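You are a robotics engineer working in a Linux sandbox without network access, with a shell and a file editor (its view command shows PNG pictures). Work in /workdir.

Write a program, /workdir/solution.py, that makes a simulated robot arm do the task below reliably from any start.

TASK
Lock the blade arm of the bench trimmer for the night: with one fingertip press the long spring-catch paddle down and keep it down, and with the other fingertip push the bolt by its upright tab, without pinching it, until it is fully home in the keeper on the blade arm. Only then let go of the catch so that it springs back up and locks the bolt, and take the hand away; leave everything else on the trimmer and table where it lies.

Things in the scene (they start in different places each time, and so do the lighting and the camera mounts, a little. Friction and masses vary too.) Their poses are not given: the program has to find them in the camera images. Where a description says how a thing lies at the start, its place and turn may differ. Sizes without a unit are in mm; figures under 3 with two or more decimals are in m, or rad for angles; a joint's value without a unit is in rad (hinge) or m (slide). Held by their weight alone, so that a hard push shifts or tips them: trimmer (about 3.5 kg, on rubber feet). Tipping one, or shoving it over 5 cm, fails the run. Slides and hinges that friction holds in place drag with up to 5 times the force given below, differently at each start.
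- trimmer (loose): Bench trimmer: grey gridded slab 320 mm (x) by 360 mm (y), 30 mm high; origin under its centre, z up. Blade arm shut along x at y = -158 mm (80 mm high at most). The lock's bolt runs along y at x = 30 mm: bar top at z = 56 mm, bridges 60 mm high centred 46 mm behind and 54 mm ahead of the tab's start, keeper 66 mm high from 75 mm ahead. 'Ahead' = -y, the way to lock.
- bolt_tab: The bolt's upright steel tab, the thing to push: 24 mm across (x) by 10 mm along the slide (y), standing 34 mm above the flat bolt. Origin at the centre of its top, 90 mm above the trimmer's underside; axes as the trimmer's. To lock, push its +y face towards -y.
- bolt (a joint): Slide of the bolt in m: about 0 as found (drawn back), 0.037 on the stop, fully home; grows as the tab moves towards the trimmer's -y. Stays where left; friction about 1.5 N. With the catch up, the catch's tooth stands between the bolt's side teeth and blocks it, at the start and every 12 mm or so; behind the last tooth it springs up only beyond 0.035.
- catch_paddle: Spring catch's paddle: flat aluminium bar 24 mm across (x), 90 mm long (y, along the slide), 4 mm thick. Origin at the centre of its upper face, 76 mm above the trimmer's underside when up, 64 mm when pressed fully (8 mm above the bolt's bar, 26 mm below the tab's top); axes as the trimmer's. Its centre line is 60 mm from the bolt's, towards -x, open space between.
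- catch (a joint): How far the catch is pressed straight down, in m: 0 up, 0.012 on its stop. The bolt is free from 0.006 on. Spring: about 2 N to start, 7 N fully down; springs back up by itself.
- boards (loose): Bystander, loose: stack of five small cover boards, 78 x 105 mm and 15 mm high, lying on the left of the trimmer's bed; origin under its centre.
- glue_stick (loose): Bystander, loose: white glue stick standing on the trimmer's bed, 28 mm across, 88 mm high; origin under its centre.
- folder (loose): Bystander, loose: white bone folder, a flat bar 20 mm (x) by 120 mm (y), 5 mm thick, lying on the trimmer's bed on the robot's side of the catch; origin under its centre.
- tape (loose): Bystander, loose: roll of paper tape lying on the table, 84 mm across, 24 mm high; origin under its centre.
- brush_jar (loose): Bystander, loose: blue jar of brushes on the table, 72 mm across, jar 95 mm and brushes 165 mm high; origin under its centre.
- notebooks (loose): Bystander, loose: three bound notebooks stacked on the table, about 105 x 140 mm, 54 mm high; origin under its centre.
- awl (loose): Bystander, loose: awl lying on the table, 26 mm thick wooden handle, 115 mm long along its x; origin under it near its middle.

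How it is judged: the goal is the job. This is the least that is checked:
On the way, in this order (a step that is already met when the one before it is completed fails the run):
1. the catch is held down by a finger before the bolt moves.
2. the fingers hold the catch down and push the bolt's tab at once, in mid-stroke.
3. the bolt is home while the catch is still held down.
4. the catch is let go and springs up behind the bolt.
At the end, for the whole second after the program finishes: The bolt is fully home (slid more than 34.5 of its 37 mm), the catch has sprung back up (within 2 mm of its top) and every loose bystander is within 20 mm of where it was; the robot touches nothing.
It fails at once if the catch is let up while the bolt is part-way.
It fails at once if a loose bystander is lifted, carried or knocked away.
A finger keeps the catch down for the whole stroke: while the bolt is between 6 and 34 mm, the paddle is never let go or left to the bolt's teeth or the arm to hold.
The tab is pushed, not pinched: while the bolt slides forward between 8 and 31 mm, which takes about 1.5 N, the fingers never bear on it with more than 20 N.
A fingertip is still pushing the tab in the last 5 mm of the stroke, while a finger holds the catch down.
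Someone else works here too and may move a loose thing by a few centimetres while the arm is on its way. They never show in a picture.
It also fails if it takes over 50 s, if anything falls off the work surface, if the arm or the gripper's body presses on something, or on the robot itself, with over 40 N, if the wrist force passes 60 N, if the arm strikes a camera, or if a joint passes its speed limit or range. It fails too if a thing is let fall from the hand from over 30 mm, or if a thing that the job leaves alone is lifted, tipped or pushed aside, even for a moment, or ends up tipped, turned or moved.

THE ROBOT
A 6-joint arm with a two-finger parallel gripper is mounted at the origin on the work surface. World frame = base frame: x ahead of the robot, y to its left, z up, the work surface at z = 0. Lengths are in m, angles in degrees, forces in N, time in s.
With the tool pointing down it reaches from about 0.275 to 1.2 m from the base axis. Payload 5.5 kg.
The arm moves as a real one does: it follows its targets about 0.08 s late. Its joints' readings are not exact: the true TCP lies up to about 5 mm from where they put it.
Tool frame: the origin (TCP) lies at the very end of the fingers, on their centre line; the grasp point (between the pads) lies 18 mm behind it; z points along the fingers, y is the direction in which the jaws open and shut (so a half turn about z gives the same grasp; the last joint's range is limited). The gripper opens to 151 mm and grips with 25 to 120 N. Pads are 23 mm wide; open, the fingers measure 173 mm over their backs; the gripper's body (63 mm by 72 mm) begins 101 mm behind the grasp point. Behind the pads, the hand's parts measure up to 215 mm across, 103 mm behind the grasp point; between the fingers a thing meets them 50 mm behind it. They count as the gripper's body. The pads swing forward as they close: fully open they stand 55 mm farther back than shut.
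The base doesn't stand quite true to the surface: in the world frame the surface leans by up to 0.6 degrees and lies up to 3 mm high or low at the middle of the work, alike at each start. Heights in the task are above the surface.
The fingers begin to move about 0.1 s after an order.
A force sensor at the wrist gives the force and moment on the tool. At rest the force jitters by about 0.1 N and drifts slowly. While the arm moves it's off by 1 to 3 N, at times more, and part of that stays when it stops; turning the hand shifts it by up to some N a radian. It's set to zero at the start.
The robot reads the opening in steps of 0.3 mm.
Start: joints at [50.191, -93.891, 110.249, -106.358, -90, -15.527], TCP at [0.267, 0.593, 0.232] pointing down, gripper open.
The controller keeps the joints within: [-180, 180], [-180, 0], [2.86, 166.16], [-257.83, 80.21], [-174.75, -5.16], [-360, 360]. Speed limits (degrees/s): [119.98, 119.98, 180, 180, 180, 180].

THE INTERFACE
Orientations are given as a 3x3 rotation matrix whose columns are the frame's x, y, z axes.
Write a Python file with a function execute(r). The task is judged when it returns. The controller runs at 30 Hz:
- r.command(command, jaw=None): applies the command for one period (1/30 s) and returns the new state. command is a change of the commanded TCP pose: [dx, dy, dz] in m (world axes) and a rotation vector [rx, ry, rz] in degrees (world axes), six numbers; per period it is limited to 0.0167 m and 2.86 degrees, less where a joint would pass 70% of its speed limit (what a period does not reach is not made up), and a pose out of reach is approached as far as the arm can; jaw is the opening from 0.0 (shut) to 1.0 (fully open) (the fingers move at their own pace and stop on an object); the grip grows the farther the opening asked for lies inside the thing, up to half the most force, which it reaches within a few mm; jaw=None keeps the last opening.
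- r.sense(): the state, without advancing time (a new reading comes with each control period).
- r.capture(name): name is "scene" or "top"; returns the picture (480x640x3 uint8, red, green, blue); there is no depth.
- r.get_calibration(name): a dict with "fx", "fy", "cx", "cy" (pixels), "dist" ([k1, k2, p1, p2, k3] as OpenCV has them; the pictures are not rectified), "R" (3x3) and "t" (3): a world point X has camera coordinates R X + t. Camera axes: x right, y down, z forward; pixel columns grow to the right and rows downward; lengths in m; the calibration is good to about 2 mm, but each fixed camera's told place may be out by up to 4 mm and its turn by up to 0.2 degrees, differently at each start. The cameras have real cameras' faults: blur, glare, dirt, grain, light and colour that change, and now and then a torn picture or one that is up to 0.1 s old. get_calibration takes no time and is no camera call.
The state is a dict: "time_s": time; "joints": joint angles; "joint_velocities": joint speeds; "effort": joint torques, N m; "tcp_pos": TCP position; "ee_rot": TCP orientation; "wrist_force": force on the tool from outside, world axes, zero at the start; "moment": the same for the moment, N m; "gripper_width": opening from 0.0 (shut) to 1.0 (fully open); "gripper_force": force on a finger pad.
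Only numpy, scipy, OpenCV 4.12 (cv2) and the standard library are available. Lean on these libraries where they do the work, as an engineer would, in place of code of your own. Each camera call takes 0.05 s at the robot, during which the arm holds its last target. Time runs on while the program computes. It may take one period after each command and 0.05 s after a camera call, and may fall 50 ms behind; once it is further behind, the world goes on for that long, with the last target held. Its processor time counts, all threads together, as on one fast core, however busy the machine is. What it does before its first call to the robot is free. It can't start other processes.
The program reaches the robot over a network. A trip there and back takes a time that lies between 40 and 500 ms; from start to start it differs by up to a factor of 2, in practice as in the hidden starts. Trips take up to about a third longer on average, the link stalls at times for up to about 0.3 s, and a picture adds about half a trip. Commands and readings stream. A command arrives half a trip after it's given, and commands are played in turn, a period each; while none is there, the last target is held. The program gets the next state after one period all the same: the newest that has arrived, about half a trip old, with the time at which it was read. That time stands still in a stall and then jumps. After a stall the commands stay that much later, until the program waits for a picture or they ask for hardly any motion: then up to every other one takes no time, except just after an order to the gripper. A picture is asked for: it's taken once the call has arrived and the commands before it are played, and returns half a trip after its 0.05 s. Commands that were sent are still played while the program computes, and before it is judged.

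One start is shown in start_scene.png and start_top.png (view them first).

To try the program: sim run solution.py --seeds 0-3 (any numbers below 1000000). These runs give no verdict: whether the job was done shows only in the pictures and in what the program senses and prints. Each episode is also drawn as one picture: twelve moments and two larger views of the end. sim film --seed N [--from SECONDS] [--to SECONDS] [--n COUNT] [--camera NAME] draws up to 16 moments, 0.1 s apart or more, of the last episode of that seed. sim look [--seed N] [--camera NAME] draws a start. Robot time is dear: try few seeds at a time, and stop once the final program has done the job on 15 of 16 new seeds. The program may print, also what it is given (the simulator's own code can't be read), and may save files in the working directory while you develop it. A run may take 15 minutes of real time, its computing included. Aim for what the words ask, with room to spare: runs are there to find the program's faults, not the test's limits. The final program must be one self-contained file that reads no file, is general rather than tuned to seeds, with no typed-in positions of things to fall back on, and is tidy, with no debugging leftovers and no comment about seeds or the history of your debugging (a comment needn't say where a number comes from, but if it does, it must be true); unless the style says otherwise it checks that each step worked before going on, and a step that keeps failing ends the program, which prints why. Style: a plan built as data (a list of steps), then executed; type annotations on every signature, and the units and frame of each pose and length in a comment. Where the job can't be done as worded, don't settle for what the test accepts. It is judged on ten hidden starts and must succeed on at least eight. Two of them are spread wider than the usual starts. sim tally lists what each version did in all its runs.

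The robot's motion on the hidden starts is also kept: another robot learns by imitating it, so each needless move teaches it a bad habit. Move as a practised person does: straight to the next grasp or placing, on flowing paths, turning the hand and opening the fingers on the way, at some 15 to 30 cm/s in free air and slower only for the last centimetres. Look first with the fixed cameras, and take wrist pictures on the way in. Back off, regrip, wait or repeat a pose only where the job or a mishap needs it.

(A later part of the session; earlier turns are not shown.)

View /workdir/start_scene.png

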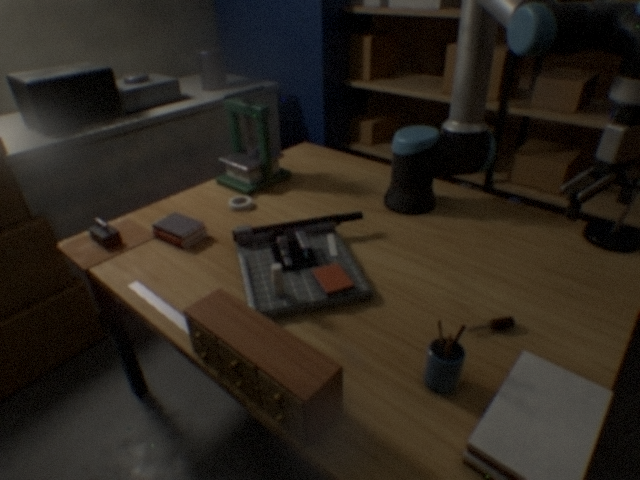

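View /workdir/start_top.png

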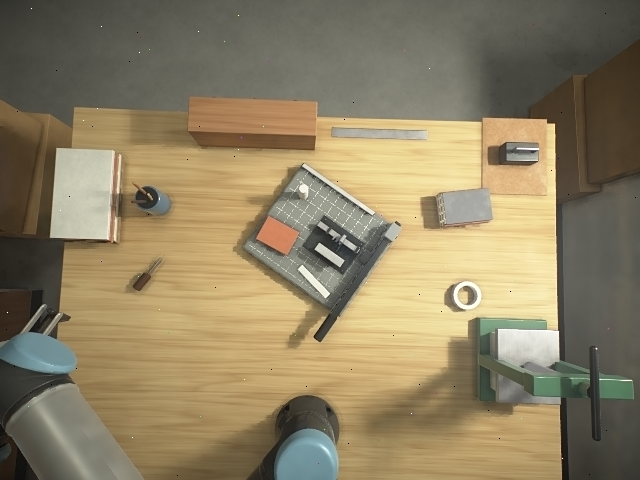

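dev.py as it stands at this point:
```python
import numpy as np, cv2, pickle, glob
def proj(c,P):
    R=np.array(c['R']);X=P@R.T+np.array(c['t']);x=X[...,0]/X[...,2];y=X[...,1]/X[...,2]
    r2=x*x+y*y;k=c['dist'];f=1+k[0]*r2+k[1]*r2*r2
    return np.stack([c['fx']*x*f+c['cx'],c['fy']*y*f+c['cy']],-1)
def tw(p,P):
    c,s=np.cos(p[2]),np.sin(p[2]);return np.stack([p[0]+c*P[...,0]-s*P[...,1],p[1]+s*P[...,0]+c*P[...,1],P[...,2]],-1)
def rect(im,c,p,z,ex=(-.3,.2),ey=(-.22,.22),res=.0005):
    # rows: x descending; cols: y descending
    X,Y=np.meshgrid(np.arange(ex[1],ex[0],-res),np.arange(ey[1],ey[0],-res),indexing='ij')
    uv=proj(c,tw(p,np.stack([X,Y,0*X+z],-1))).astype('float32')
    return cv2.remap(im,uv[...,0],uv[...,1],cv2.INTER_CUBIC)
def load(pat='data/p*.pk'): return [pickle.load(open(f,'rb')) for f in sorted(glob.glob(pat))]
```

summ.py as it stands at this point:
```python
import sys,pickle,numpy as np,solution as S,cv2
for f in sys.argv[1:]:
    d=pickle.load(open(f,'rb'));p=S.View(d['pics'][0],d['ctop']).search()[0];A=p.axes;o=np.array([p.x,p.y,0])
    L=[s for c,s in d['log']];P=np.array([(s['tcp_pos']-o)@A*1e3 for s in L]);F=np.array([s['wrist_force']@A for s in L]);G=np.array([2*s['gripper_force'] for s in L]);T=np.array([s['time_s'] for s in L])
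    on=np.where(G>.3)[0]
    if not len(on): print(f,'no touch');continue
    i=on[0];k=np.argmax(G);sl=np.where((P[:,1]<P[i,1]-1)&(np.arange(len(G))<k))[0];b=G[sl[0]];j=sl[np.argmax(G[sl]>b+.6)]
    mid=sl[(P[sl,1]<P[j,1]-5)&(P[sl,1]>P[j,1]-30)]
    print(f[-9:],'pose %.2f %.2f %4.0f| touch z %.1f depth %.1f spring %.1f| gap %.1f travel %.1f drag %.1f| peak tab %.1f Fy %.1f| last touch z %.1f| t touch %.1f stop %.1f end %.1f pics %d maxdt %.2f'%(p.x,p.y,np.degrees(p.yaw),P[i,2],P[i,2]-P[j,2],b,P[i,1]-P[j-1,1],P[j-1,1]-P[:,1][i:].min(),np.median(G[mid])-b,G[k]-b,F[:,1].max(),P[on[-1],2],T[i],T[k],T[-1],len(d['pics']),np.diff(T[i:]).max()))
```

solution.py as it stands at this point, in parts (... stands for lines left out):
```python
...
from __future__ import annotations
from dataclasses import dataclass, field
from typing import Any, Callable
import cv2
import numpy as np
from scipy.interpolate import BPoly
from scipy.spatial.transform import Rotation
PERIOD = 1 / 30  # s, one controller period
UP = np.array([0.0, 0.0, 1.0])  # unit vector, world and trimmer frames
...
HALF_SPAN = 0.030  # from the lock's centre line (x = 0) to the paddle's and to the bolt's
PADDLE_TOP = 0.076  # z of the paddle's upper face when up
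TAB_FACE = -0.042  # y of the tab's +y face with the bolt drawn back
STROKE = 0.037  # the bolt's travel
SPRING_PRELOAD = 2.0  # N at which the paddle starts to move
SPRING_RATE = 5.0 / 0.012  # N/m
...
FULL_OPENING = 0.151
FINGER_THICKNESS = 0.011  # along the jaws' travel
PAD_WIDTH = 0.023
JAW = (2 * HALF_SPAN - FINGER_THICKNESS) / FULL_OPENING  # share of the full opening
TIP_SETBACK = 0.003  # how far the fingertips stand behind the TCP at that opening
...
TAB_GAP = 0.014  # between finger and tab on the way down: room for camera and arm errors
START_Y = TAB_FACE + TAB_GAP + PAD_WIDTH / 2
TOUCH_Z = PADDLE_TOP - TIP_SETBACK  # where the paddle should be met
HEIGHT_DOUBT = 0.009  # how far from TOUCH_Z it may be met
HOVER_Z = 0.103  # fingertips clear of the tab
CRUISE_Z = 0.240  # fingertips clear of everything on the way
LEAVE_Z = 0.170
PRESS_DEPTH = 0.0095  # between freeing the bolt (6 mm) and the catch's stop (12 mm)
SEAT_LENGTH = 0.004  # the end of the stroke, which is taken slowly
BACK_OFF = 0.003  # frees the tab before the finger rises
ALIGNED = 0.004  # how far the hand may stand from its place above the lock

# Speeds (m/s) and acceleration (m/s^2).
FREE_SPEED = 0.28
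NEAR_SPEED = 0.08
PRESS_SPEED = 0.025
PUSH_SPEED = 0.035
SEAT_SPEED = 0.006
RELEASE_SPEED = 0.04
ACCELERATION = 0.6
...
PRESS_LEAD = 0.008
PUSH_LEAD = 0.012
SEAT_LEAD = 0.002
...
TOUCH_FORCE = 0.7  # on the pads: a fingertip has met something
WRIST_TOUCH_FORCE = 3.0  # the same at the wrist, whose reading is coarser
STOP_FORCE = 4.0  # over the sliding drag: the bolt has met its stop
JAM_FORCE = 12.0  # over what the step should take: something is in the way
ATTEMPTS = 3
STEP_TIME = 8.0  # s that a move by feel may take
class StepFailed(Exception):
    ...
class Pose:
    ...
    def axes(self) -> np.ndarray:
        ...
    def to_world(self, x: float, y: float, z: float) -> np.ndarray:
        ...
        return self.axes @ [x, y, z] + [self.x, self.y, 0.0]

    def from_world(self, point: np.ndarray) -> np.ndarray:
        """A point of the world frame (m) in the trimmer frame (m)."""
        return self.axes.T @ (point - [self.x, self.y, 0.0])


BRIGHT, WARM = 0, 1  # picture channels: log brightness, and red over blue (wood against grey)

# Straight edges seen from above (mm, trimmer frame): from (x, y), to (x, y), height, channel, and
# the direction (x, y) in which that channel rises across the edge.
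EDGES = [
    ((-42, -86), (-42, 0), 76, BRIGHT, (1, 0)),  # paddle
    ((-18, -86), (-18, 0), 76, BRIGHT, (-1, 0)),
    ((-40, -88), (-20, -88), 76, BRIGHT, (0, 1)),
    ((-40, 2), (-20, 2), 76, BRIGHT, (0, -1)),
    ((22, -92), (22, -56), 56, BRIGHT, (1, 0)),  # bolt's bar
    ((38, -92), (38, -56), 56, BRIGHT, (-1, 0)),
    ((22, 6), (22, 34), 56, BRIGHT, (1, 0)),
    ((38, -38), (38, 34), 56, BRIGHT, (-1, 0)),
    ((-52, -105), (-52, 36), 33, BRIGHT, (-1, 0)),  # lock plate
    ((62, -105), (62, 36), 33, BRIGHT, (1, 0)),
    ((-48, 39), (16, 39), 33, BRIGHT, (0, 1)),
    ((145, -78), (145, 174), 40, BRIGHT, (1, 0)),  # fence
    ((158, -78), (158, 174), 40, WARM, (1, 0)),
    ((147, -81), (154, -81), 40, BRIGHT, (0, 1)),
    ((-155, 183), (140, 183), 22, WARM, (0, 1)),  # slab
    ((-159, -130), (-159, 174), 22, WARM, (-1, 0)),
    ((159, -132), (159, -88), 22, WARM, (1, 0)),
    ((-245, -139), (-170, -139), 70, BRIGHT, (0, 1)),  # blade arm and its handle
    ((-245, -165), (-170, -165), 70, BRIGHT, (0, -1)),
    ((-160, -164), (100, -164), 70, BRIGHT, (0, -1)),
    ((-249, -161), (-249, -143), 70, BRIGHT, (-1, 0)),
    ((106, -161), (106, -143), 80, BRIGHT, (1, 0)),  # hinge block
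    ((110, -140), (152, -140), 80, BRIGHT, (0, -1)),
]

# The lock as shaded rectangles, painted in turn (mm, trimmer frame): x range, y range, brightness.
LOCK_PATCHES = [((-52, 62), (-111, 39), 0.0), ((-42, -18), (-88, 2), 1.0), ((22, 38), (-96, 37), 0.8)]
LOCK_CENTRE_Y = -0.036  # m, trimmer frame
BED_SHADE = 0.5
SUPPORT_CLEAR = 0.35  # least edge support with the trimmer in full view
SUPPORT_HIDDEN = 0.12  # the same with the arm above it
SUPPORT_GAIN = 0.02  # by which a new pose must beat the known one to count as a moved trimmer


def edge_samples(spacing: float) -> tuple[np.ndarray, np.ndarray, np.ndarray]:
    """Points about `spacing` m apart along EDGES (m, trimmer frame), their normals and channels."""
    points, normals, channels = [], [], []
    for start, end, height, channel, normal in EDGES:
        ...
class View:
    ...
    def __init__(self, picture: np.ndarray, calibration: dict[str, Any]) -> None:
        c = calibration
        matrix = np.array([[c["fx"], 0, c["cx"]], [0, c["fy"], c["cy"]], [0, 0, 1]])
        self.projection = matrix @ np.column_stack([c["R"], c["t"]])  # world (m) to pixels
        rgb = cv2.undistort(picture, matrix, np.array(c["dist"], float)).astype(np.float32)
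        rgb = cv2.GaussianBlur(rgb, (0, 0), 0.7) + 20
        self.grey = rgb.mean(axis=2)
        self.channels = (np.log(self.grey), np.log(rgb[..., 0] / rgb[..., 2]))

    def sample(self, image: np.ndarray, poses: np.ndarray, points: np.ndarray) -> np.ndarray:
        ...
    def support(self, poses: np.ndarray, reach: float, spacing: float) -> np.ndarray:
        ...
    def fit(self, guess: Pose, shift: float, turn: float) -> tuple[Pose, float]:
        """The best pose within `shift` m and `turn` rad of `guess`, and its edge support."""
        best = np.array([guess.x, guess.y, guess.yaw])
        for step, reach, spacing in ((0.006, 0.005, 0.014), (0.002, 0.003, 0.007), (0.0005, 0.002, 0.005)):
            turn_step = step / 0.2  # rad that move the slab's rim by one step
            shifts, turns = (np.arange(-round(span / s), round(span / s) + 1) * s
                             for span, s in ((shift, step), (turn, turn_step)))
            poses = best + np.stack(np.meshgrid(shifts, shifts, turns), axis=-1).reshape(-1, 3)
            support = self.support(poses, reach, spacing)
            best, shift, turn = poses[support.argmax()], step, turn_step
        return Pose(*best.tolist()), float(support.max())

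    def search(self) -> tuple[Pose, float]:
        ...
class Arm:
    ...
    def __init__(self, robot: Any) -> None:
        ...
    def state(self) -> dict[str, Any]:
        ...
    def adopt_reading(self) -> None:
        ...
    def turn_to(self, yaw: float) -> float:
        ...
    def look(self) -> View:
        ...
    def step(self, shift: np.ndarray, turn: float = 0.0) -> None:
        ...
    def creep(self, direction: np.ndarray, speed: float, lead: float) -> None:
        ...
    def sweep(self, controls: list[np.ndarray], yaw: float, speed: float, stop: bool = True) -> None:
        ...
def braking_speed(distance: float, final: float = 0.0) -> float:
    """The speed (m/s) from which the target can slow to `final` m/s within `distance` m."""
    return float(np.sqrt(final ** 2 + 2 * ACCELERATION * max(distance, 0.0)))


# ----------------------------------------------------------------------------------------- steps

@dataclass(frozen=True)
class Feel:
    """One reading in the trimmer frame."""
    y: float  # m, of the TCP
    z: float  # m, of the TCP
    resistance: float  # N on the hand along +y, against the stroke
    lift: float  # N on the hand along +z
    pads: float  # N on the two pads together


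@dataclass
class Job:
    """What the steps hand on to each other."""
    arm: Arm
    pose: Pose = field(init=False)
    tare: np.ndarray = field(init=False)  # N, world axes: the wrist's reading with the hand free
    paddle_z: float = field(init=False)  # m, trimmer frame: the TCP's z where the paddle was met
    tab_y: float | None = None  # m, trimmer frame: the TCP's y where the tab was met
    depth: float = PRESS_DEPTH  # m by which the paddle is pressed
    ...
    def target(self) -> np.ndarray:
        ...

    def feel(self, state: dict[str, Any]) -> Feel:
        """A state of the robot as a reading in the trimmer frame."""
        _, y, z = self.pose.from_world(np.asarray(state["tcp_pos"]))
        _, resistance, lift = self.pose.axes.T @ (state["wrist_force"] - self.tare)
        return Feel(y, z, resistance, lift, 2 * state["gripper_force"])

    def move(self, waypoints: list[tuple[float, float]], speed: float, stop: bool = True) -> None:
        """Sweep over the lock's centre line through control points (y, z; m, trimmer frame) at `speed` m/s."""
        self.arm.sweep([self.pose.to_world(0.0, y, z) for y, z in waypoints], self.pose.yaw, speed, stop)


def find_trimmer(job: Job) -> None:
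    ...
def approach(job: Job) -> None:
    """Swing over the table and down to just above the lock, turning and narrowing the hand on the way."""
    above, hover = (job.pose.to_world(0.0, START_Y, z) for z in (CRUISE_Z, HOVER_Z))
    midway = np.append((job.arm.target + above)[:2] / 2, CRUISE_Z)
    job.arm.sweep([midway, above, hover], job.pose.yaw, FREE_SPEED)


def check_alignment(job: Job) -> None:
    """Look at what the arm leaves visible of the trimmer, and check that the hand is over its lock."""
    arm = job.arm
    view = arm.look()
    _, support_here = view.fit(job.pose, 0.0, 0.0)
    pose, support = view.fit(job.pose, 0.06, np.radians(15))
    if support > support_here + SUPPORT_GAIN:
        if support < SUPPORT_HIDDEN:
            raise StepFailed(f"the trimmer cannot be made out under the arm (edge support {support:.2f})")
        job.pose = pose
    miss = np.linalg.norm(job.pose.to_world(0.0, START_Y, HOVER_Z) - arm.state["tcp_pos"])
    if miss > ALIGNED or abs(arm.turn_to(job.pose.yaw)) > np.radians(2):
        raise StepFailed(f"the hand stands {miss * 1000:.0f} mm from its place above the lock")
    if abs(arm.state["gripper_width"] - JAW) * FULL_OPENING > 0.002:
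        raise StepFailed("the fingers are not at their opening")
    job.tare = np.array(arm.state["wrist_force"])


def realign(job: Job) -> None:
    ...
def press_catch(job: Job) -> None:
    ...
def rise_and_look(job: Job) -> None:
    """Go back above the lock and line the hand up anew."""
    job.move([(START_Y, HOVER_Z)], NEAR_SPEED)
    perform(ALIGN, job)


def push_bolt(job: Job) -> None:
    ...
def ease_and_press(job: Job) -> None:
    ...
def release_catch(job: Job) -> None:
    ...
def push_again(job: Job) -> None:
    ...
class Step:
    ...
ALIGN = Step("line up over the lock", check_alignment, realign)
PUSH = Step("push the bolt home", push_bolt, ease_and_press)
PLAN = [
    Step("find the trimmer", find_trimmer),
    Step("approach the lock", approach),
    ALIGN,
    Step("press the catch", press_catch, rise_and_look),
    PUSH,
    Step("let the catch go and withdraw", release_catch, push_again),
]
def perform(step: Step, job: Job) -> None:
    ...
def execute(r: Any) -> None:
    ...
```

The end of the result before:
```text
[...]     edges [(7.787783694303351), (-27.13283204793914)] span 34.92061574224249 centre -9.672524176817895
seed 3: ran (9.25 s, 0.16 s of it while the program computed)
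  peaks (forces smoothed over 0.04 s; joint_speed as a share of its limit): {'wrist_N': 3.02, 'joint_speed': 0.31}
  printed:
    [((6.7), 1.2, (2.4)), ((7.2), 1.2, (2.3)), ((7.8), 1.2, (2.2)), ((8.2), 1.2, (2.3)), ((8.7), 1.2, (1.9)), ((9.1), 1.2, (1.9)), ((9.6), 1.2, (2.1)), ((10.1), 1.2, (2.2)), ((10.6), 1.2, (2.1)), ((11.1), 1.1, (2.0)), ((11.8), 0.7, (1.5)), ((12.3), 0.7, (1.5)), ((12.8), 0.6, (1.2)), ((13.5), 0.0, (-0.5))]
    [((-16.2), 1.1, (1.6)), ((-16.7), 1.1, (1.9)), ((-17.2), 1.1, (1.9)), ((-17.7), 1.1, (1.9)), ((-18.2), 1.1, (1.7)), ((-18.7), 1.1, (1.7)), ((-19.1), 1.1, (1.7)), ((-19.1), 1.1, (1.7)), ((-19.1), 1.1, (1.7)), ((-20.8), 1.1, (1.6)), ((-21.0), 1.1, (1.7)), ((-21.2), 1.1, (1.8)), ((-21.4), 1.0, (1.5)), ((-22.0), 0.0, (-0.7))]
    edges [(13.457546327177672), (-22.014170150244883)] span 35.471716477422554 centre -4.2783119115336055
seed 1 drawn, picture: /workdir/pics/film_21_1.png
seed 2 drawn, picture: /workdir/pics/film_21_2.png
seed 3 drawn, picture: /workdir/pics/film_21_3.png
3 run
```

```bash
cd /workdir; cat > a7.py <<'E'
from dev import *
import solution as S
from scipy.optimize import least_squares
np.set_printoptions(precision=1,suppress=True,linewidth=160)
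def fk(q):
    q=np.radians(q);a=[0,-.6127,-.57155,0,0,0];d=[.1807,0,0,.17415,.11985,.11655];al=[np.pi/2,0,0,np.pi/2,-np.pi/2,0];T=np.diag([-1.,-1,1,1]);o=[]
    for i in range(6):
        c,s,ca,sa=np.cos(q[i]),np.sin(q[i]),np.cos(al[i]),np.sin(al[i]);T=T@np.array([[c,-s*ca,s*sa,a[i]*c],[s,c*ca,-c*sa,a[i]*s],[0,sa,ca,d[i]],[0,0,0,1]]);o.append(T[:3,3])
    return o
items=[]
for f in sorted(glob.glob('data/r*'))[:6]:
    d=pickle.load(open(f,'rb'));i=[k for k,(c,s) in enumerate(d['log']) if c[2]<.1031][0]
    items.append((f[-9:],d['pics'][0],d['pics'][1],d['ctop'],d['log'][i][0]))
for d in load('data/q*'):
    for k in (1,2,4): items.append(('q%d'%k,d['top'],d['shots'][k][1],d['ctop'],d['shots'][k][0]['tcp_pos']))
print(np.array(fk(d['s']['joints'] if 's' in d else d['shots'][4][0]['joints']))*1e3,d['shots'][4][0]['tcp_pos']*1e3)
crops=[]
for n,a,b,c,tcp in items:
    p=S.View(a,c).search()[0];K=np.array([[c['fx'],0,c['cx']],[0,c['fy'],c['cy']],[0,0,1]]);u=cv2.undistort(b,K,np.array(c['dist'])).astype('f4')
    C=-np.array(c['R']).T@c['t'];c0=dict(c,dist=[0]*5);row=[]
    for h in (.44,.47,.5):
        z=tcp[2]+h;g=np.arange(-.07,.0701,.0005);X,Y=np.meshgrid(g,g,indexing='ij')
        uv=proj(c0,np.stack([X+tcp[0],Y+tcp[1],0*X+z],-1)).astype('f4');w=cv2.remap(u,uv[...,0],uv[...,1],1)
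        if h==.47: crops.append(w.astype('u1'))
        bl=cv2.GaussianBlur(w[...,2]-w[...,0],(0,0),2);m=(bl>.5*np.median(bl[100:180,100:180])).astype('u1')
        ct=max(cv2.findContours(m,0,1)[0],key=len)[:,0,::-1]*.5-70
        o=least_squares(lambda q:np.hypot(*(ct-q[:2]).T)-q[2],[0,0,45],loss='cauchy').x
        row+=[o[:3],p.axes[:2,:2].T@o[:2]]
    print(n,tcp*1e3,round(np.degrees(p.yaw)),*row)
cv2.imwrite('z.png',np.vstack([np.hstack(crops[i:i+6]) for i in range(0,24,6)])[...,::-1])
E
python3 a7.py
```

View /workdir/z.png

```text
[[   0.     0.   180.7]
 [-111.2   49.4  781.2]
 [ 345.6 -153.5  503.9]
 [ 416.3    5.7  503.9]
 [ 525.8  -43.   503.9]
 [ 525.8  -43.   387.3]] [525.4 -42.9 105. ]
974117.pk [622.5   5.8 103. ] 28 [-3.7  4.5 45.1] [-1.2  5.7] [-12.5   4.7  43.2] [-8.9 10. ] [-21.1   4.8  41.2] [-16.4  14. ]
945566.pk [619.6 -94.  103. ] -50 [ 4.8  2.3 42.6] [1.3 5.2] [-3.6  6.5 40.7] [-7.3  1.4] [-12.   10.6  38.8] [-15.9  -2.3]
545859.pk [465.5  63.4 103.1] 22 [-1.1 -1.1 45. ] [-1.4 -0.7] [-2.  -3.2 43.1] [-3.  -2.3] [-2.9 -5.3 41.2] [-4.7 -3.9]
743227.pk [628.3 -18.2 103. ] -3 [ 3.8  0.4 42.2] [3.8 0.6] [-4.9  2.4 40.4] [-5.   2.1] [-13.5   4.4  38.6] [-13.8   3.7]
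308029.pk [512.8  76.3 103. ] -2 [-3.2 -0.7 43.6] [-3.2 -0.7] [-7.  -3.9 41.7] [-6.9 -4.1] [-10.8  -7.2  39.8] [-10.6  -7.5]
647517.pk [511.  -49.5 103. ] -4 [-1.   2.9 48. ] [-1.1  2.8] [-4.4  6.  45.9] [-4.8  5.7] [-8.   9.1 43.8] [-8.5  8.6]
q1 [395.  250.1 235.3] -1 [  4.9 -31.8  44. ] [  5.3 -31.7] [  6.2 -44.   45. ] [  6.8 -43.9] [  0.7 -82.2  72.8] [  1.8 -82.1]
q2 [456.4  84.6 195.3] -1 [ -0.2 -17.2  43.3] [  0.1 -17.2] [ -2.2 -20.4  41.1] [ -1.9 -20.4] [ -4.1 -23.7  38.9] [ -3.8 -23.7]
q4 [478.8  24.  105. ] -1 [-4.1 -1.1 43.5] [-4.1 -1.2] [-6.6 -2.  41.6] [-6.6 -2.1] [-9.2 -2.9 39.7] [-9.1 -3. ]
q1 [413.6 206.7 235.3] -4 [  7.4 -30.9  44.8] [  9.3 -30.4] [  6.9 -39.2  44. ] [  9.4 -38.7] [ -9.3 -57.1  61. ] [ -5.7 -57.5]
q2 [484.   20.2 195.4] -4 [ 1.5 -8.8 48.1] [ 2.1 -8.7] [-1.3 -8.2 45.7] [-0.8 -8.2] [-4.1 -7.5 43.3] [-3.6 -7.7]
q4 [509.7 -48.1 105. ] -4 [-1.1  2.8 48. ] [-1.3  2.8] [-4.5  5.9 45.9] [-4.9  5.6] [-8.   8.9 43.8] [-8.6  8.4]
q1 [414.8 280.8 235.3] -2 [  2.8 -16.7  43.7] [  3.3 -16.6] [  2.7 -30.   41. ] [  3.5 -29.9] [    8669.2 -1851778.1  1851827.3] [   59064.7 -1850856.2]
q2 [485.9 130.2 195.4] -2 [-2.6 -6.1 43.4] [-2.5 -6.2] [ -5.7 -12.2  41.3] [ -5.4 -12.4] [ -8.8 -18.4  39.1] [ -8.3 -18.6]
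q4 [511.8  75.  105. ] -2 [-3.9 -0.9 43.3] [-3.9 -1. ] [-7.6 -4.1 41.5] [-7.5 -4.3] [-11.4  -7.3  39.7] [-11.2  -7.6]
q1 [414.9 226.  236.6] 6 [  4.3 -26.   44.5] [  1.3 -26.4] [  6.  -35.5  41.3] [  2.  -35.9] [  2.9 -49.4  47.8] [ -2.6 -49.4]
q2 [493.1  30.9 199.1] 6 [  1.9 -13.2  43.5] [  0.4 -13.4] [ -0.1 -14.3  41.4] [ -1.7 -14.2] [ -2.  -15.3  39.2] [ -3.7 -14.9]
q4 [523.5 -45.1 105. ] 6 [-1.9  0.6 43.5] [-1.8  0.8] [-4.8  2.4 41.6] [-4.5  2.9] [-7.6  4.2 39.8] [-7.1  5. ]
q1 [360.5 388.7 238.3] 39 [ 17.2 -44.6  50.3] [-15.  -45.3] [-0.8  0.8 71.7] [-0.1  1.1] [  11924.7 1209383.1 1209484.1] [777457.5 926449.9]
q2 [424.9 247.7 196.8] 39 [  3.6 -17.8  44.1] [ -8.5 -16.1] [  4.7 -28.1  41.8] [-14.3 -24.7] [  4.9 -37.1  39.9] [-19.8 -31.8]
q4 [444.6 204.4 105. ] 39 [ 0.2 -2.  46. ] [-1.1 -1.7] [ 0.4 -9.9 43.9] [-5.9 -7.9] [  0.6 -17.7  42. ] [-10.8 -14.1]
q1 [423.1 209.8 235.3] 16 [ 3.7 -5.9 45.1] [ 1.9 -6.7] [  3.7 -16.1  42.7] [ -0.7 -16.5] [  3.7 -26.3  40.4] [ -3.5 -26.3]
q2 [498.   24.8 195.4] 16 [ 7.1 -9.2 43.2] [  4.4 -10.8] [ 3.3 -9.5 41.1] [  0.7 -10. ] [-0.5 -9.7 38.9] [-3.  -9.2]
q4 [525.4 -42.9 105. ] 16 [ 5.2  5.5 45.1] [6.5 3.9] [ 0.8  7.6 43.2] [2.8 7.1] [-3.6  9.7 41.2] [-0.8 10.3]
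```

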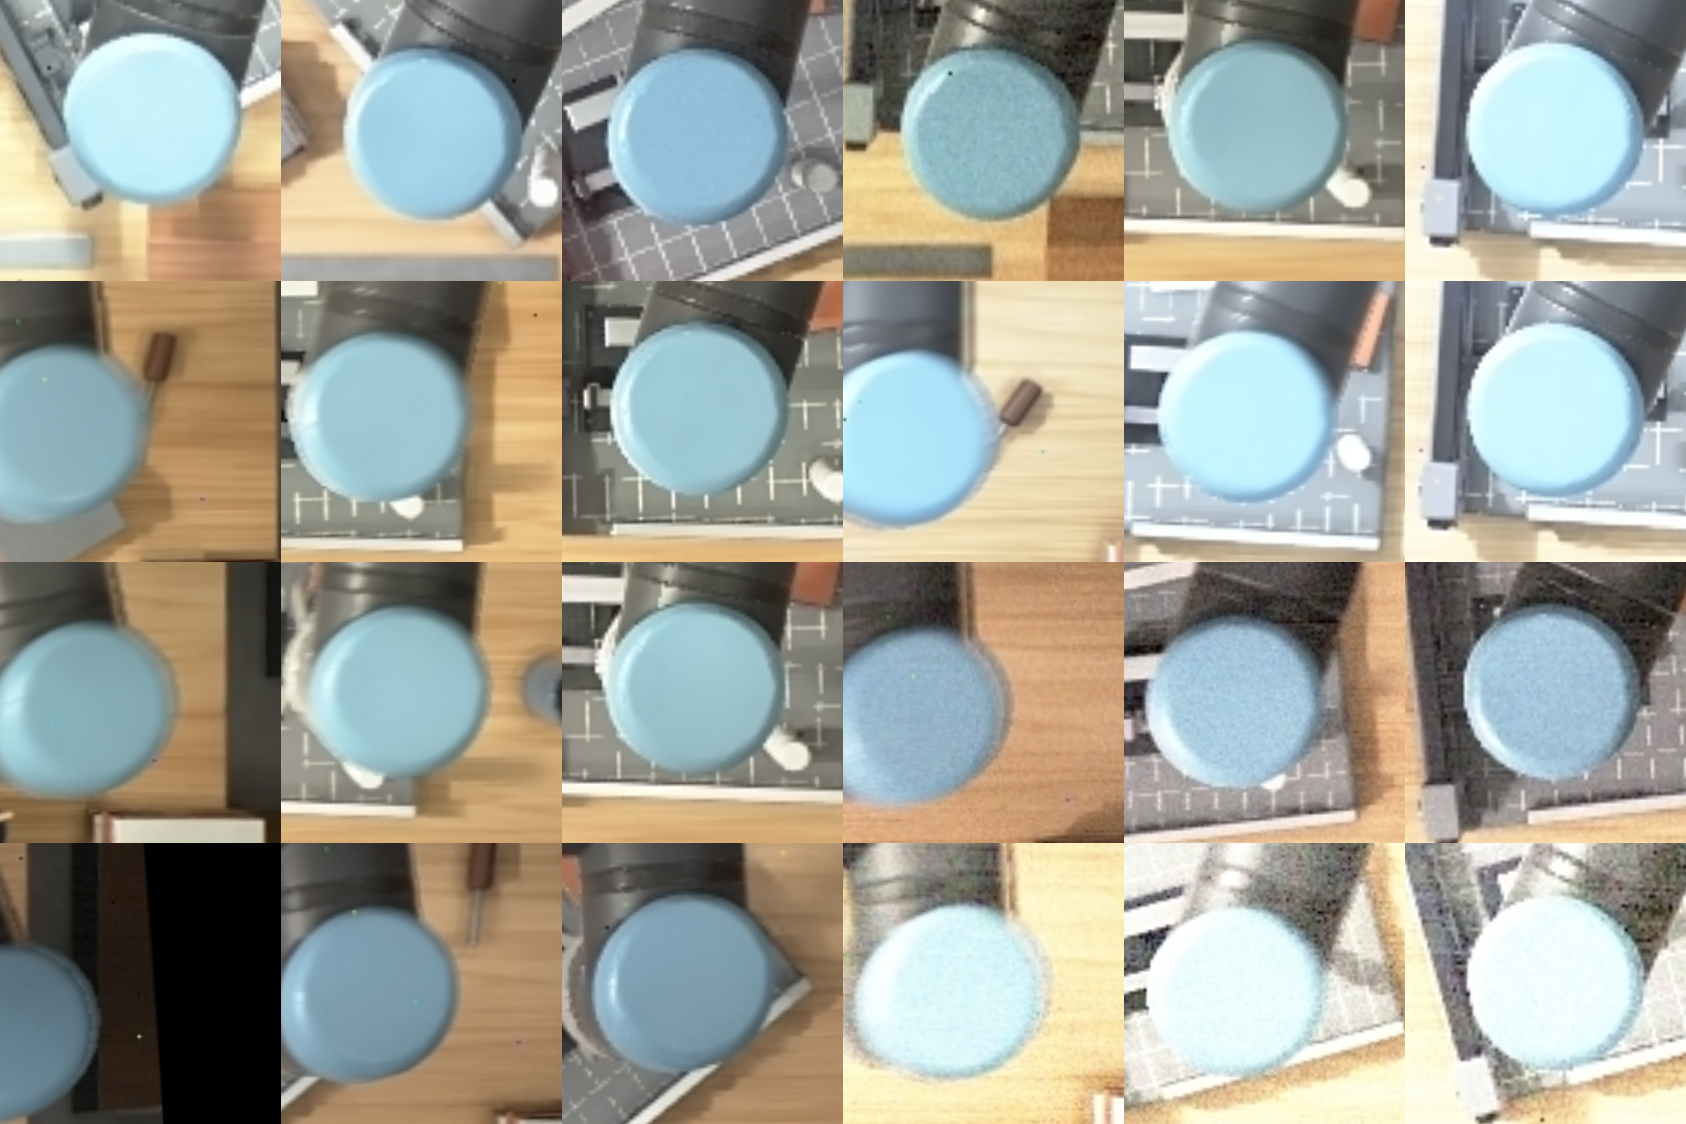

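```bash
cd /workdir; cat > a8.py <<'E'
import sys,pickle,numpy as np,solution as S,glob
np.set_printoptions(precision=3,suppress=True,linewidth=160)
for f in sorted(glob.glob('data/r*')):
    d=pickle.load(open(f,'rb'));p=S.View(d['pics'][0],d['ctop']).search()[0];A=p.axes;o=np.array([p.x,p.y,0])
    L=[s for c,s in d['log']];P=np.array([(s['tcp_pos']-o)@A*1e3 for s in L]);F=np.array([s['wrist_force']@A for s in L]);M=np.array([s['moment']@A for s in L]);G=np.array([2*s['gripper_force'] for s in L])
    on=np.where(G>.3)[0]
    if not len(on): continue
    i=on[0];k=np.argmax(G);F-=F[i-8:i-1].mean(0);M-=M[i-8:i-1].mean(0)
    sl=np.where((P[:,1]<P[i,1]-3)&(np.arange(len(G))<k)&(G>1))[0];b=G[sl[0]];j=sl[np.argmax(G[sl]>b+.6)]
    a=sl[sl<j-1][-6:];t=sl[sl>j+1][:6]
    Fa,Ma,Ft,Mt=F[a].mean(0),M[a].mean(0),F[t].mean(0),M[t].mean(0)
    print(f[-9:],Fa,Ma,'lever %.1f'%(Ma[2]/Fa[1]*1e3),'h %.3f'%(Ma[0]/Fa[1]),'My-lever %.1f'%((Ma[1]+.372*Fa[0])/Fa[2]*1e3),Ft-Fa,Mt-Ma,'tab lever %.1f'%((Mt-Ma)[2]/(Mt-Ma)[0]*365))
E
python3 a8.py; sim film --seed 2 --from 4 --to 4.2 --n 1 --camera scene
```

```text
974117.pk [-0.137  5.843  5.567] [ 2.213  0.168 -0.152] lever -26.0 h 0.379 My-lever 21.1 [-0.816  3.458  2.419] [1.232 0.174 0.102] tab lever 30.1
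945566.pk [0.085 4.529 4.848] [ 1.738  0.166 -0.114] lever -25.2 h 0.384 My-lever 40.8 [-0.065  5.524 -2.01 ] [ 2.178 -0.026  0.187] tab lever 31.4
545859.pk [-0.289  4.771  5.095] [ 1.829  0.185 -0.126] lever -26.4 h 0.383 My-lever 15.2 [-0.284  2.524  1.595] [0.876 0.124 0.071] tab lever 29.5
743227.pk [-0.07   4.879  4.457] [ 1.907  0.163 -0.138] lever -28.2 h 0.391 My-lever 30.7 [-0.415  2.413  1.154] [0.826 0.041 0.073] tab lever 32.2
308029.pk [-0.035  6.149  5.273] [ 2.266  0.208 -0.148] lever -24.1 h 0.369 My-lever 37.0 [-0.655  4.076  1.667] [1.598 0.159 0.134] tab lever 30.6
647517.pk [0.002 5.169 5.006] [ 1.918  0.18  -0.133] lever -25.7 h 0.371 My-lever 36.0 [-0.508  5.949  2.238] [2.259 0.075 0.211] tab lever 34.1
862045.pk [-0.381  4.927  5.125] [ 1.85   0.159 -0.119] lever -24.1 h 0.375 My-lever 3.4 [0.829 2.071 0.215] [ 0.828 -0.16   0.076] tab lever 33.5
picture: /workdir/pics/part_1_2.png
```

```bash
cd /workdir; mk(){ cat solution.py > t.py; cat >> t.py <<E

def execute(r):
    cv2.setNumThreads(1); job=Job(Arm(r)); job.depth=.002; arm=job.arm
    if $1:
        t0=arm.turn_to; 
        perform(PLAN[0],job); perform(PLAN[1],job)
        for i in range(70): arm.step(np.zeros(3),-np.pi/70)
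        for i in range(8): arm.step(np.zeros(3))
        for st in PLAN[2:4]: perform(st,job)
    else:
        for st in PLAN[:4]: perform(st,job)
    X,Y=job.pose.axes[:,0],job.pose.axes[:,1]
    for i in range(80):
        arm.step(X*.0005)
        if i>8 and arm.state['gripper_force']<.05: break
    ex=17.7-job.pose.from_world(arm.state['tcp_pos'])[0]*1e3
    arm.sweep([arm.target+UP*.007],job.pose.yaw,.08)
    arm.sweep([job.pose.to_world(-ex/1e3,START_Y,job.paddle_z+.005)],job.pose.yaw,.08)
    for i in range(200):
        arm.step(-Y*.00025)
        if i>8 and arm.state['gripper_force']>.2: break
    ey=(START_Y-TAB_GAP-job.pose.from_world(arm.state['tcp_pos'])[1])*1e3
    arm.sweep([arm.target+Y*.005],job.pose.yaw,.08)
    print(job.pose,'trimmer err %.1f %.1f'%(ex,ey),'world',(ex*X+ey*Y).round(1),'z %.1f'%(job.paddle_z*1e3))
    LOG['err']=(ex,ey)
E
sed 's#data/r{#data/c{#' wrap.py >> t.py; }
mk True; sim run t.py --seeds 3 | grep -v drawn; mk False; for s in 0 8 10-12; do sim run t.py --seeds $s| grep -v drawn; done
```

```text
seed 3: ran (11.38 s, 0.17 s of it while the program computed)
  peaks (forces smoothed over 0.04 s; joint_speed as a share of its limit): {'wrist_N': 2.74, 'joint_speed': 0.43}
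  printed:
    Pose(x=0.4593753882025022, y=0.07873803458662623, yaw=0.3791592653589793) trimmer err 4.3 -4.1 world [ 5.5 -2.2  0. ] z 72.2
    data/c1799221856091562300.pk
1 run
seed 0: ran (10.94 s, 0.2 s of it while the program computed)
  peaks (forces smoothed over 0.04 s; joint_speed as a share of its limit): {'wrist_N': 5.61, 'joint_speed': 0.27}
  printed:
    Pose(x=0.6322532137171867, y=-0.08341129817108053, yaw=-0.8702580409572782) trimmer err 3.8 6.6 world [7.5 1.4 0. ] z 73.7
    data/c1799221868730856442.pk
1 run
seed 8: ran (8.77 s, 0.2 s of it while the program computed)
  peaks (forces smoothed over 0.04 s; joint_speed as a share of its limit): {'wrist_N': 6.83, 'joint_speed': 0.38}
  printed:
    Pose(x=0.43533973091747125, y=0.21512461179749892, yaw=0.6883185307179587) trimmer err 4.3 -2.6 world [5.  0.7 0. ] z 71.2
    data/c1799221880585238895.pk
1 run
seed 10: ran (9.54 s, 0.08 s of it while the program computed)
  peaks (forces smoothed over 0.04 s; joint_speed as a share of its limit): {'wrist_N': 5.7, 'joint_speed': 0.25}
  printed:
    Pose(x=0.6212369753223649, y=0.08230278823325854, yaw=0.06471975511965979) trimmer err 4.5 -1.0 world [ 4.6 -0.7  0. ] z 72.5
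    data/c1799221893953940267.pk
seed 11: ran (9.62 s, 0.14 s of it while the program computed)
  peaks (forces smoothed over 0.04 s; joint_speed as a share of its limit): {'wrist_N': 6.36, 'joint_speed': 0.27}
  printed:
    Pose(x=0.5142630246776358, y=0.1433027882332586, yaw=-0.03221975511965978) trimmer err -1.0 1.5 world [-1.   1.6  0. ] z 71.6
    data/c1799221894234038225.pk
seed 12: ran (9.78 s, 0.1 s of it while the program computed)
  peaks (forces smoothed over 0.04 s; joint_speed as a share of its limit): {'wrist_N': 5.94, 'joint_speed': 0.25}
  printed:
    Pose(x=0.5884848208694398, y=0.11121331362641773, yaw=-0.22443951023931955) trimmer err 3.8 3.6 world [4.5 2.7 0. ] z 72.6
    data/c1799221895456277918.pk
3 run
```

```bash
cd /workdir; python3 - <<'E'
s=open('solution.py').read()
def rep(a,b):
    global s
    assert s.count(a)==1,a
    s=s.replace(a,b)
rep('''BRIGHT, WARM = 0, 1''','''# Mean of where the top camera sees the fingertips less where the joints put them (m, world axes),
# measured by touching the paddle's edge and the tab.
HAND_EYE_OFFSET = np.array([0.005, 0.001, 0.0])

BRIGHT, WARM = 0, 1''')
rep('''        self.projection = matrix @ np.column_stack([c["R"], c["t"]])  # world (m) to pixels
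''','''        translation = c["t"] + c["R"] @ HAND_EYE_OFFSET
        self.projection = matrix @ np.column_stack([c["R"], translation])  # world (m) to pixels
''')
rep('''        c = calibration
''','''        c = {key: np.asarray(calibration[key], float) for key in ("fx", "fy", "cx", "cy", "dist", "R", "t")}
''')
rep('np.array(c["dist"], float)','c["dist"]')
rep('''ALIGNED = 0.004''','''SIDE_STEP = 0.010  # along x, to try beside a place where no paddle was met
ALIGNED = 0.004''')
rep('''    depth: float = PRESS''','''    side: float = 0.0  # m, trimmer frame: the x along which the TCP works
    depth: float = PRESS''')
rep('''    def move(self, waypoints''','''    def point(self, y: float, z: float) -> np.ndarray:
        """The TCP's place (m, world frame) at `y` and `z` over the lock (m, trimmer frame)."""
        return self.pose.to_world(self.side, y, z)

    def move(self, waypoints''')
rep("Sweep over the lock's centre line through","Sweep over the lock through")
rep("[self.pose.to_world(0.0, y, z) for","[self.point(y, z) for")
rep("above, hover = (job.pose.to_world(0.0, START_Y, z) for z in (CRUISE_Z, HOVER_Z))","above, hover = job.point(START_Y, CRUISE_Z), job.point(START_Y, HOVER_Z)")
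rep("job.pose.to_world(0.0, START_Y, HOVER_Z) - arm","job.point(START_Y, HOVER_Z) - arm")
rep('''    """Go back above the lock and line the hand up anew."""
    job.move([(START_Y, HOVER_Z)], NEAR_SPEED)
    perform(ALIGN, job)
''','''    """Go back above the lock and line up anew; if the trimmer has not moved, try a little to one side."""
    known = job.pose
    job.move([(START_Y, HOVER_Z)], NEAR_SPEED)
    perform(ALIGN, job)
    if job.pose == known:
        job.side = SIDE_STEP if job.side < 0 else -SIDE_STEP
        job.move([(START_Y, HOVER_Z)], NEAR_SPEED)
''')
open('solution.py','w').write(s)
E
mkdir -p looks; for s in $(seq 100 147); do f=$(sim look --seed $s --camera top | awk '{print $2}'); mv $f looks/$s.png; done
cat > a9.py <<'E'
from dev import *
import solution as S
np.set_printoptions(precision=2,suppress=True,linewidth=160)
c=dict(load()[0]['ctop']);ims=[];ss=[]
for f in sorted(glob.glob('looks/*.png')):
    im=cv2.imread(f)[...,::-1].copy();v=S.View(im,c);p,s=v.search();ss.append(s)
    pts=S.edge_samples(.012)[0];uv=proj(c,tw((p.x+.005,p.y+.001,p.yaw),pts));u0=uv.mean(0).astype(int)
    cr=cv2.resize(cv2.getRectSubPix(im,(200,200),tuple(map(float,u0))),None,fx=1.2,fy=1.2)
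    for q in (uv-u0+100)*1.2: cv2.circle(cr,tuple(np.round(q).astype(int).tolist()),0,(255,0,0),-1)
    cv2.putText(cr,'%s %.2f %.2f %.2f %d'%(f[6:9],s,p.x,p.y,np.degrees(p.yaw)),(2,14),0,.5,(0,0,255));ims.append(cr)
cv2.imwrite('z.png',np.vstack([np.hstack(ims[i:i+8]) for i in range(0,48,8)])[...,::-1]);print(np.sort(ss))
rng=np.random.default_rng(0)
items=[(d['pics'][0],d['pics'][-1],d['ctop']) for d in load('data/[rc]*')]+[(d['top'],d['shots'][3][1],d['ctop']) for d in load('data/q*')]
for a,b,c in items:
    p,s0=S.View(a,c).search();h=S.View(b,c);l,sl=h.fit(p,0,0);w,sw=h.fit(p,.06,.26)
    e=lambda q:p.from_world(q.to_world(0,S.START_Y,0))[:2]*1e3-[0,S.START_Y*1e3]
    gains=[];errs=[]
    for k in range(12):
        an=k*np.pi/6+p.yaw;r=rng.uniform(.015,.05);g=S.Pose(p.x+r*np.cos(an),p.y+r*np.sin(an),p.yaw+rng.uniform(-.2,.2)*(k%3>0))
        q,s=h.fit(g,.06,.26);gains.append(s-h.fit(g,0,0)[1]);errs.append(np.abs(e(q)).max())
    print('%.2f | %.2f %.2f'%(s0,sl,sw),e(l),e(w),'min gain %.3f max err %.1f'%(min(gains),max(errs)))
E
python3 a9.py
```

View /workdir/z.png

```text
[0.29 0.33 0.33 0.36 0.39 0.4  0.4  0.4  0.42 0.42 0.42 0.42 0.43 0.43 0.43 0.44 0.45 0.46 0.47 0.47 0.47 0.47 0.47 0.48 0.49 0.49 0.49 0.49 0.49 0.49 0.49
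 0.5  0.5  0.5  0.5  0.5  0.51 0.51 0.51 0.51 0.51 0.51 0.52 0.54 0.54 0.55 0.55 0.56]
0.53 | 0.34 0.34 [-0.19 -0.46] [-0.19 -0.46] min gain 0.148 max err 0.9
0.48 | 0.19 0.19 [-0.7  -0.06] [-0.7  -0.06] min gain 0.071 max err 0.8
0.55 | 0.39 0.39 [-0.32 -0.39] [-0.32 -0.39] min gain 0.084 max err 0.7
0.51 | 0.23 0.23 [-0.05  0.5 ] [-0.05  0.5 ] min gain 0.084 max err 0.7
0.36 | 0.19 0.19 [-0.16  1.  ] [-0.16  1.  ] min gain 0.057 max err 1.0
0.53 | 0.27 0.27 [0.93 0.22] [0.93 0.22] min gain 0.108 max err 0.9
0.43 | 0.21 0.21 [-0.95 -0.65] [-0.95 -0.65] min gain 0.073 max err 1.2
0.48 | 0.19 0.19 [-0.7  -0.06] [-0.7  -0.06] min gain 0.071 max err 0.7
0.53 | 0.34 0.34 [-0.19 -0.46] [-0.19 -0.46] min gain 0.127 max err 0.7
0.53 | 0.20 0.20 [-0.72  0.97] [-0.72  0.97] min gain 0.061 max err 1.1
0.51 | 0.30 0.30 [-0.1  0.5] [-0.1  0.5] min gain 0.093 max err 1.0
0.51 | 0.22 0.22 [-0.57  0.47] [-0.57  0.47] min gain 0.084 max err 0.8
0.53 | 0.19 0.19 [-0.81  2.47] [-0.81  2.47] min gain 0.073 max err 2.5
0.53 | 0.20 0.20 [-1.32  1.94] [-1.32  1.94] min gain 0.043 max err 1.7
0.53 | 0.26 0.26 [-0.08  0.  ] [-0.08  0.  ] min gain 0.098 max err 0.5
0.51 | 0.22 0.22 [0.01 0.5 ] [0.01 0.5 ] min gain 0.105 max err 0.9
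0.51 | 0.30 0.30 [-0.07  1.  ] [-0.07  1.  ] min gain 0.097 max err 1.3
0.56 | 0.27 0.27 [ 0.54 -0.06] [ 0.54 -0.06] min gain 0.130 max err 0.6
0.55 | 0.39 0.39 [0.04 0.  ] [0.04 0.  ] min gain 0.157 max err 0.5
0.50 | 0.24 0.24 [-0.52  0.13] [-0.52  0.13] min gain 0.097 max err 0.6
```

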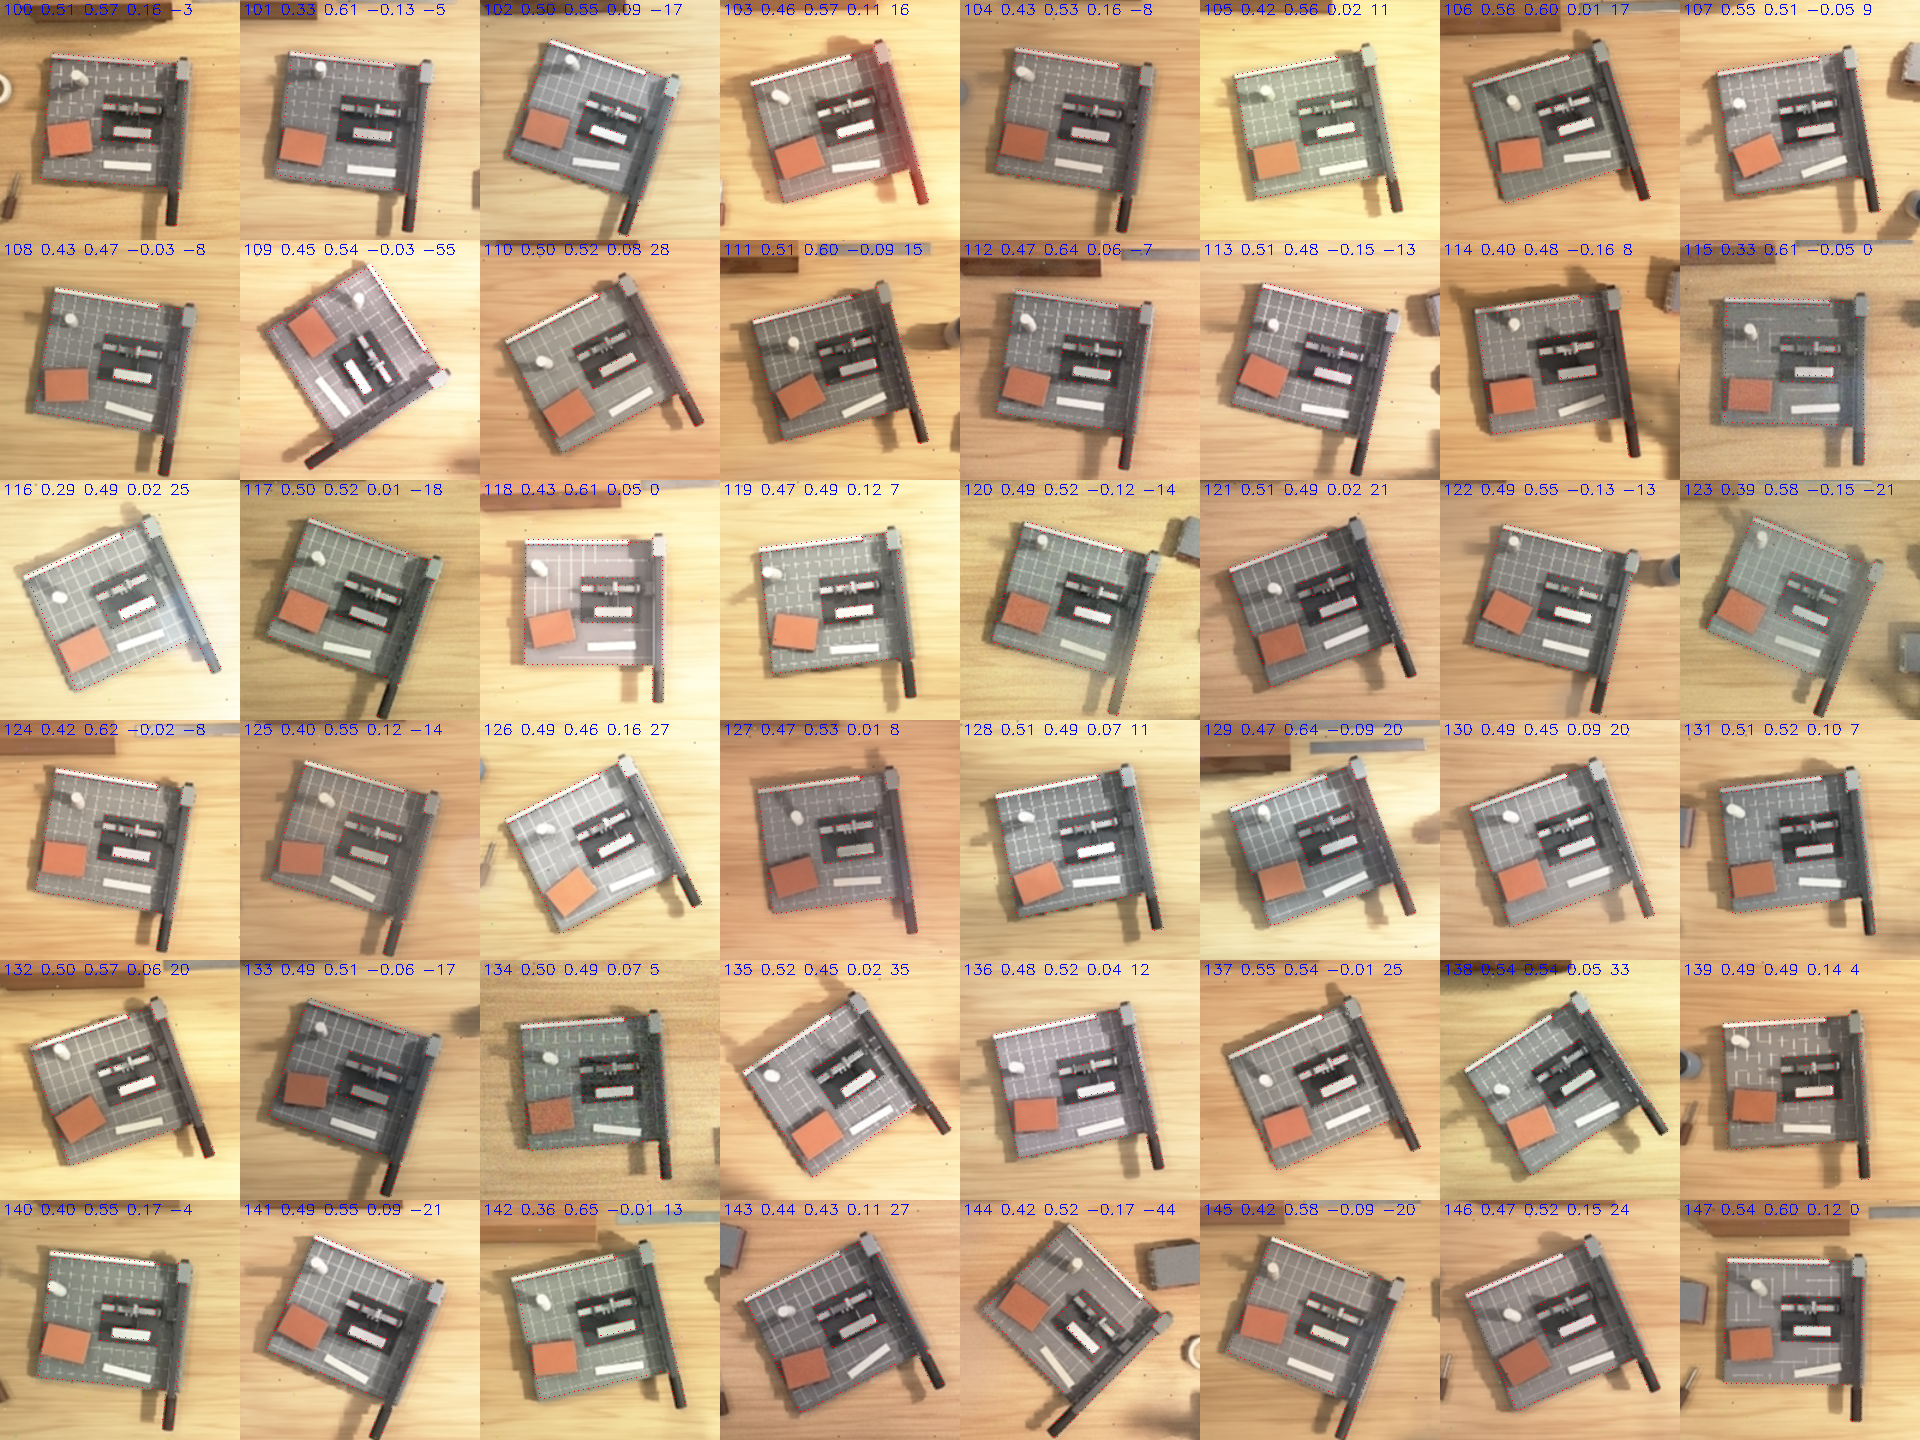

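```bash
cd /workdir; python3 - <<'E'
s=open('solution.py').read()
def rep(a,b):
    global s
    assert s.count(a)==1,a
    s=s.replace(a,b)
rep("SUPPORT_CLEAR = 0.35","SUPPORT_CLEAR = 0.22")
rep("SUPPORT_HIDDEN = 0.12","SUPPORT_HIDDEN = 0.09")
rep("by which a new pose must beat the known one to count as a moved trimmer","by which a distant pose must beat the known one to be believed")
rep('''    _, support_here = view.fit(job.pose, 0.0, 0.0)
    pose, support = view.fit(job.pose, 0.06, np.radians(15))
    if support > support_here + SUPPORT_GAIN:
        if support < SUPPORT_HIDDEN:
            raise StepFailed(f"the trimmer cannot be made out under the arm (edge support {support:.2f})")
        job.pose = pose
''','''    near, far = view.fit(job.pose, 0.0, 0.0), view.fit(job.pose, 0.06, np.radians(15))
    pose, support = far if far[1] > near[1] + SUPPORT_GAIN else near
    if np.linalg.norm(pose.to_world(0.0, START_Y, 0.0) - job.pose.to_world(0.0, START_Y, 0.0)) > ALIGNED:
        if support < SUPPORT_HIDDEN:
            raise StepFailed(f"the trimmer cannot be made out under the arm (edge support {support:.2f})")
        job.pose = pose
''')
rep("The best pose within `shift` m and `turn` rad of `guess`, and its edge support.","The best pose, sought `shift` m and `turn` rad around `guess` and refined, and its edge support.")
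open('solution.py','w').write(s)
from dev import *
import solution as S
c=load()[0]['ctop'];o=[]
for f in sorted(glob.glob('looks/*.png'))[::2]:
    v=S.View(cv2.imread(f)[...,::-1].copy(),c);p,_=v.search()
    o.append(max(v.fit(S.Pose(*p.to_world(dx,dy,0)[:2],p.yaw+a),.012,.1)[1] for dx,dy,a in [(0,-.072,np.pi),(-.09,0,0),(-.06,0,0),(.06,0,0),(0,0,1.57),(.18,.08,0)]))
print('wrong poses',np.round(np.sort(o),2))
E
cat solution.py wrap.py > t.py; for s in 144 116 123 109; do sim run t.py --seeds $s | grep -v drawn; done; python3 summ.py $(ls data/r*|tail -4)
```

```text
wrong poses [0.11 0.12 0.13 0.14 0.14 0.14 0.14 0.14 0.15 0.15 0.15 0.16 0.16 0.16
 0.16 0.16 0.16 0.17 0.17 0.17 0.18 0.19 0.2  0.21]
seed 144: ran (10.13 s, 0.21 s of it while the program computed)
  peaks (forces smoothed over 0.04 s; joint_speed as a share of its limit): {'wrist_N': 20.56, 'joint_speed': 0.32}
  printed:
    The bolt is home and the catch is up.
    data/r1799222160511111634.pk
1 run
seed 116: ran (9.3 s, 0.07 s of it while the program computed)
  peaks (forces smoothed over 0.04 s; joint_speed as a share of its limit): {'wrist_N': 29.14, 'joint_speed': 0.31}
  printed:
    The bolt is home and the catch is up.
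    data/r1799222175126156109.pk
1 run
seed 123: ran (9.71 s, 0.12 s of it while the program computed)
  peaks (forces smoothed over 0.04 s; joint_speed as a share of its limit): {'wrist_N': 21.4, 'joint_speed': 0.3}
  printed:
    The bolt is home and the catch is up.
    data/r1799222190516433163.pk
1 run
seed 109: ran (9.36 s, 0.08 s of it while the program computed)
  peaks (forces smoothed over 0.04 s; joint_speed as a share of its limit): {'wrist_N': 18.03, 'joint_speed': 0.3}
  printed:
    The bolt is home and the catch is up.
    data/r1799222205374715852.pk
1 run
111634.pk pose 0.52 -0.17  -46| touch z 73.3 depth 9.1 spring 4.9| gap 3.2 travel 38.1 drag 6.7| peak tab 15.5 Fy 21.2| last touch z 72.8| t touch 4.9 stop 7.7 end 8.7 pics 2 maxdt 0.04
156109.pk pose 0.47 0.03   23| touch z 72.4 depth 9.5 spring 5.0| gap 15.0 travel 37.6 drag 3.8| peak tab 17.1 Fy 22.9| last touch z 73.1| t touch 4.2 stop 6.9 end 7.9 pics 2 maxdt 0.04
433163.pk pose 0.57 -0.14  -22| touch z 73.3 depth 9.2 spring 5.0| gap 16.1 travel 36.6 drag 4.9| peak tab 13.7 Fy 18.6| last touch z 73.8| t touch 4.7 stop 7.3 end 8.3 pics 2 maxdt 0.04
715852.pk pose 0.52 -0.04  -55| touch z 72.8 depth 8.9 spring 4.8| gap 5.5 travel 37.3 drag 3.1| peak tab 13.9 Fy 18.9| last touch z 72.8| t touch 4.4 stop 6.9 end 7.8 pics 2 maxdt 0.04
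```

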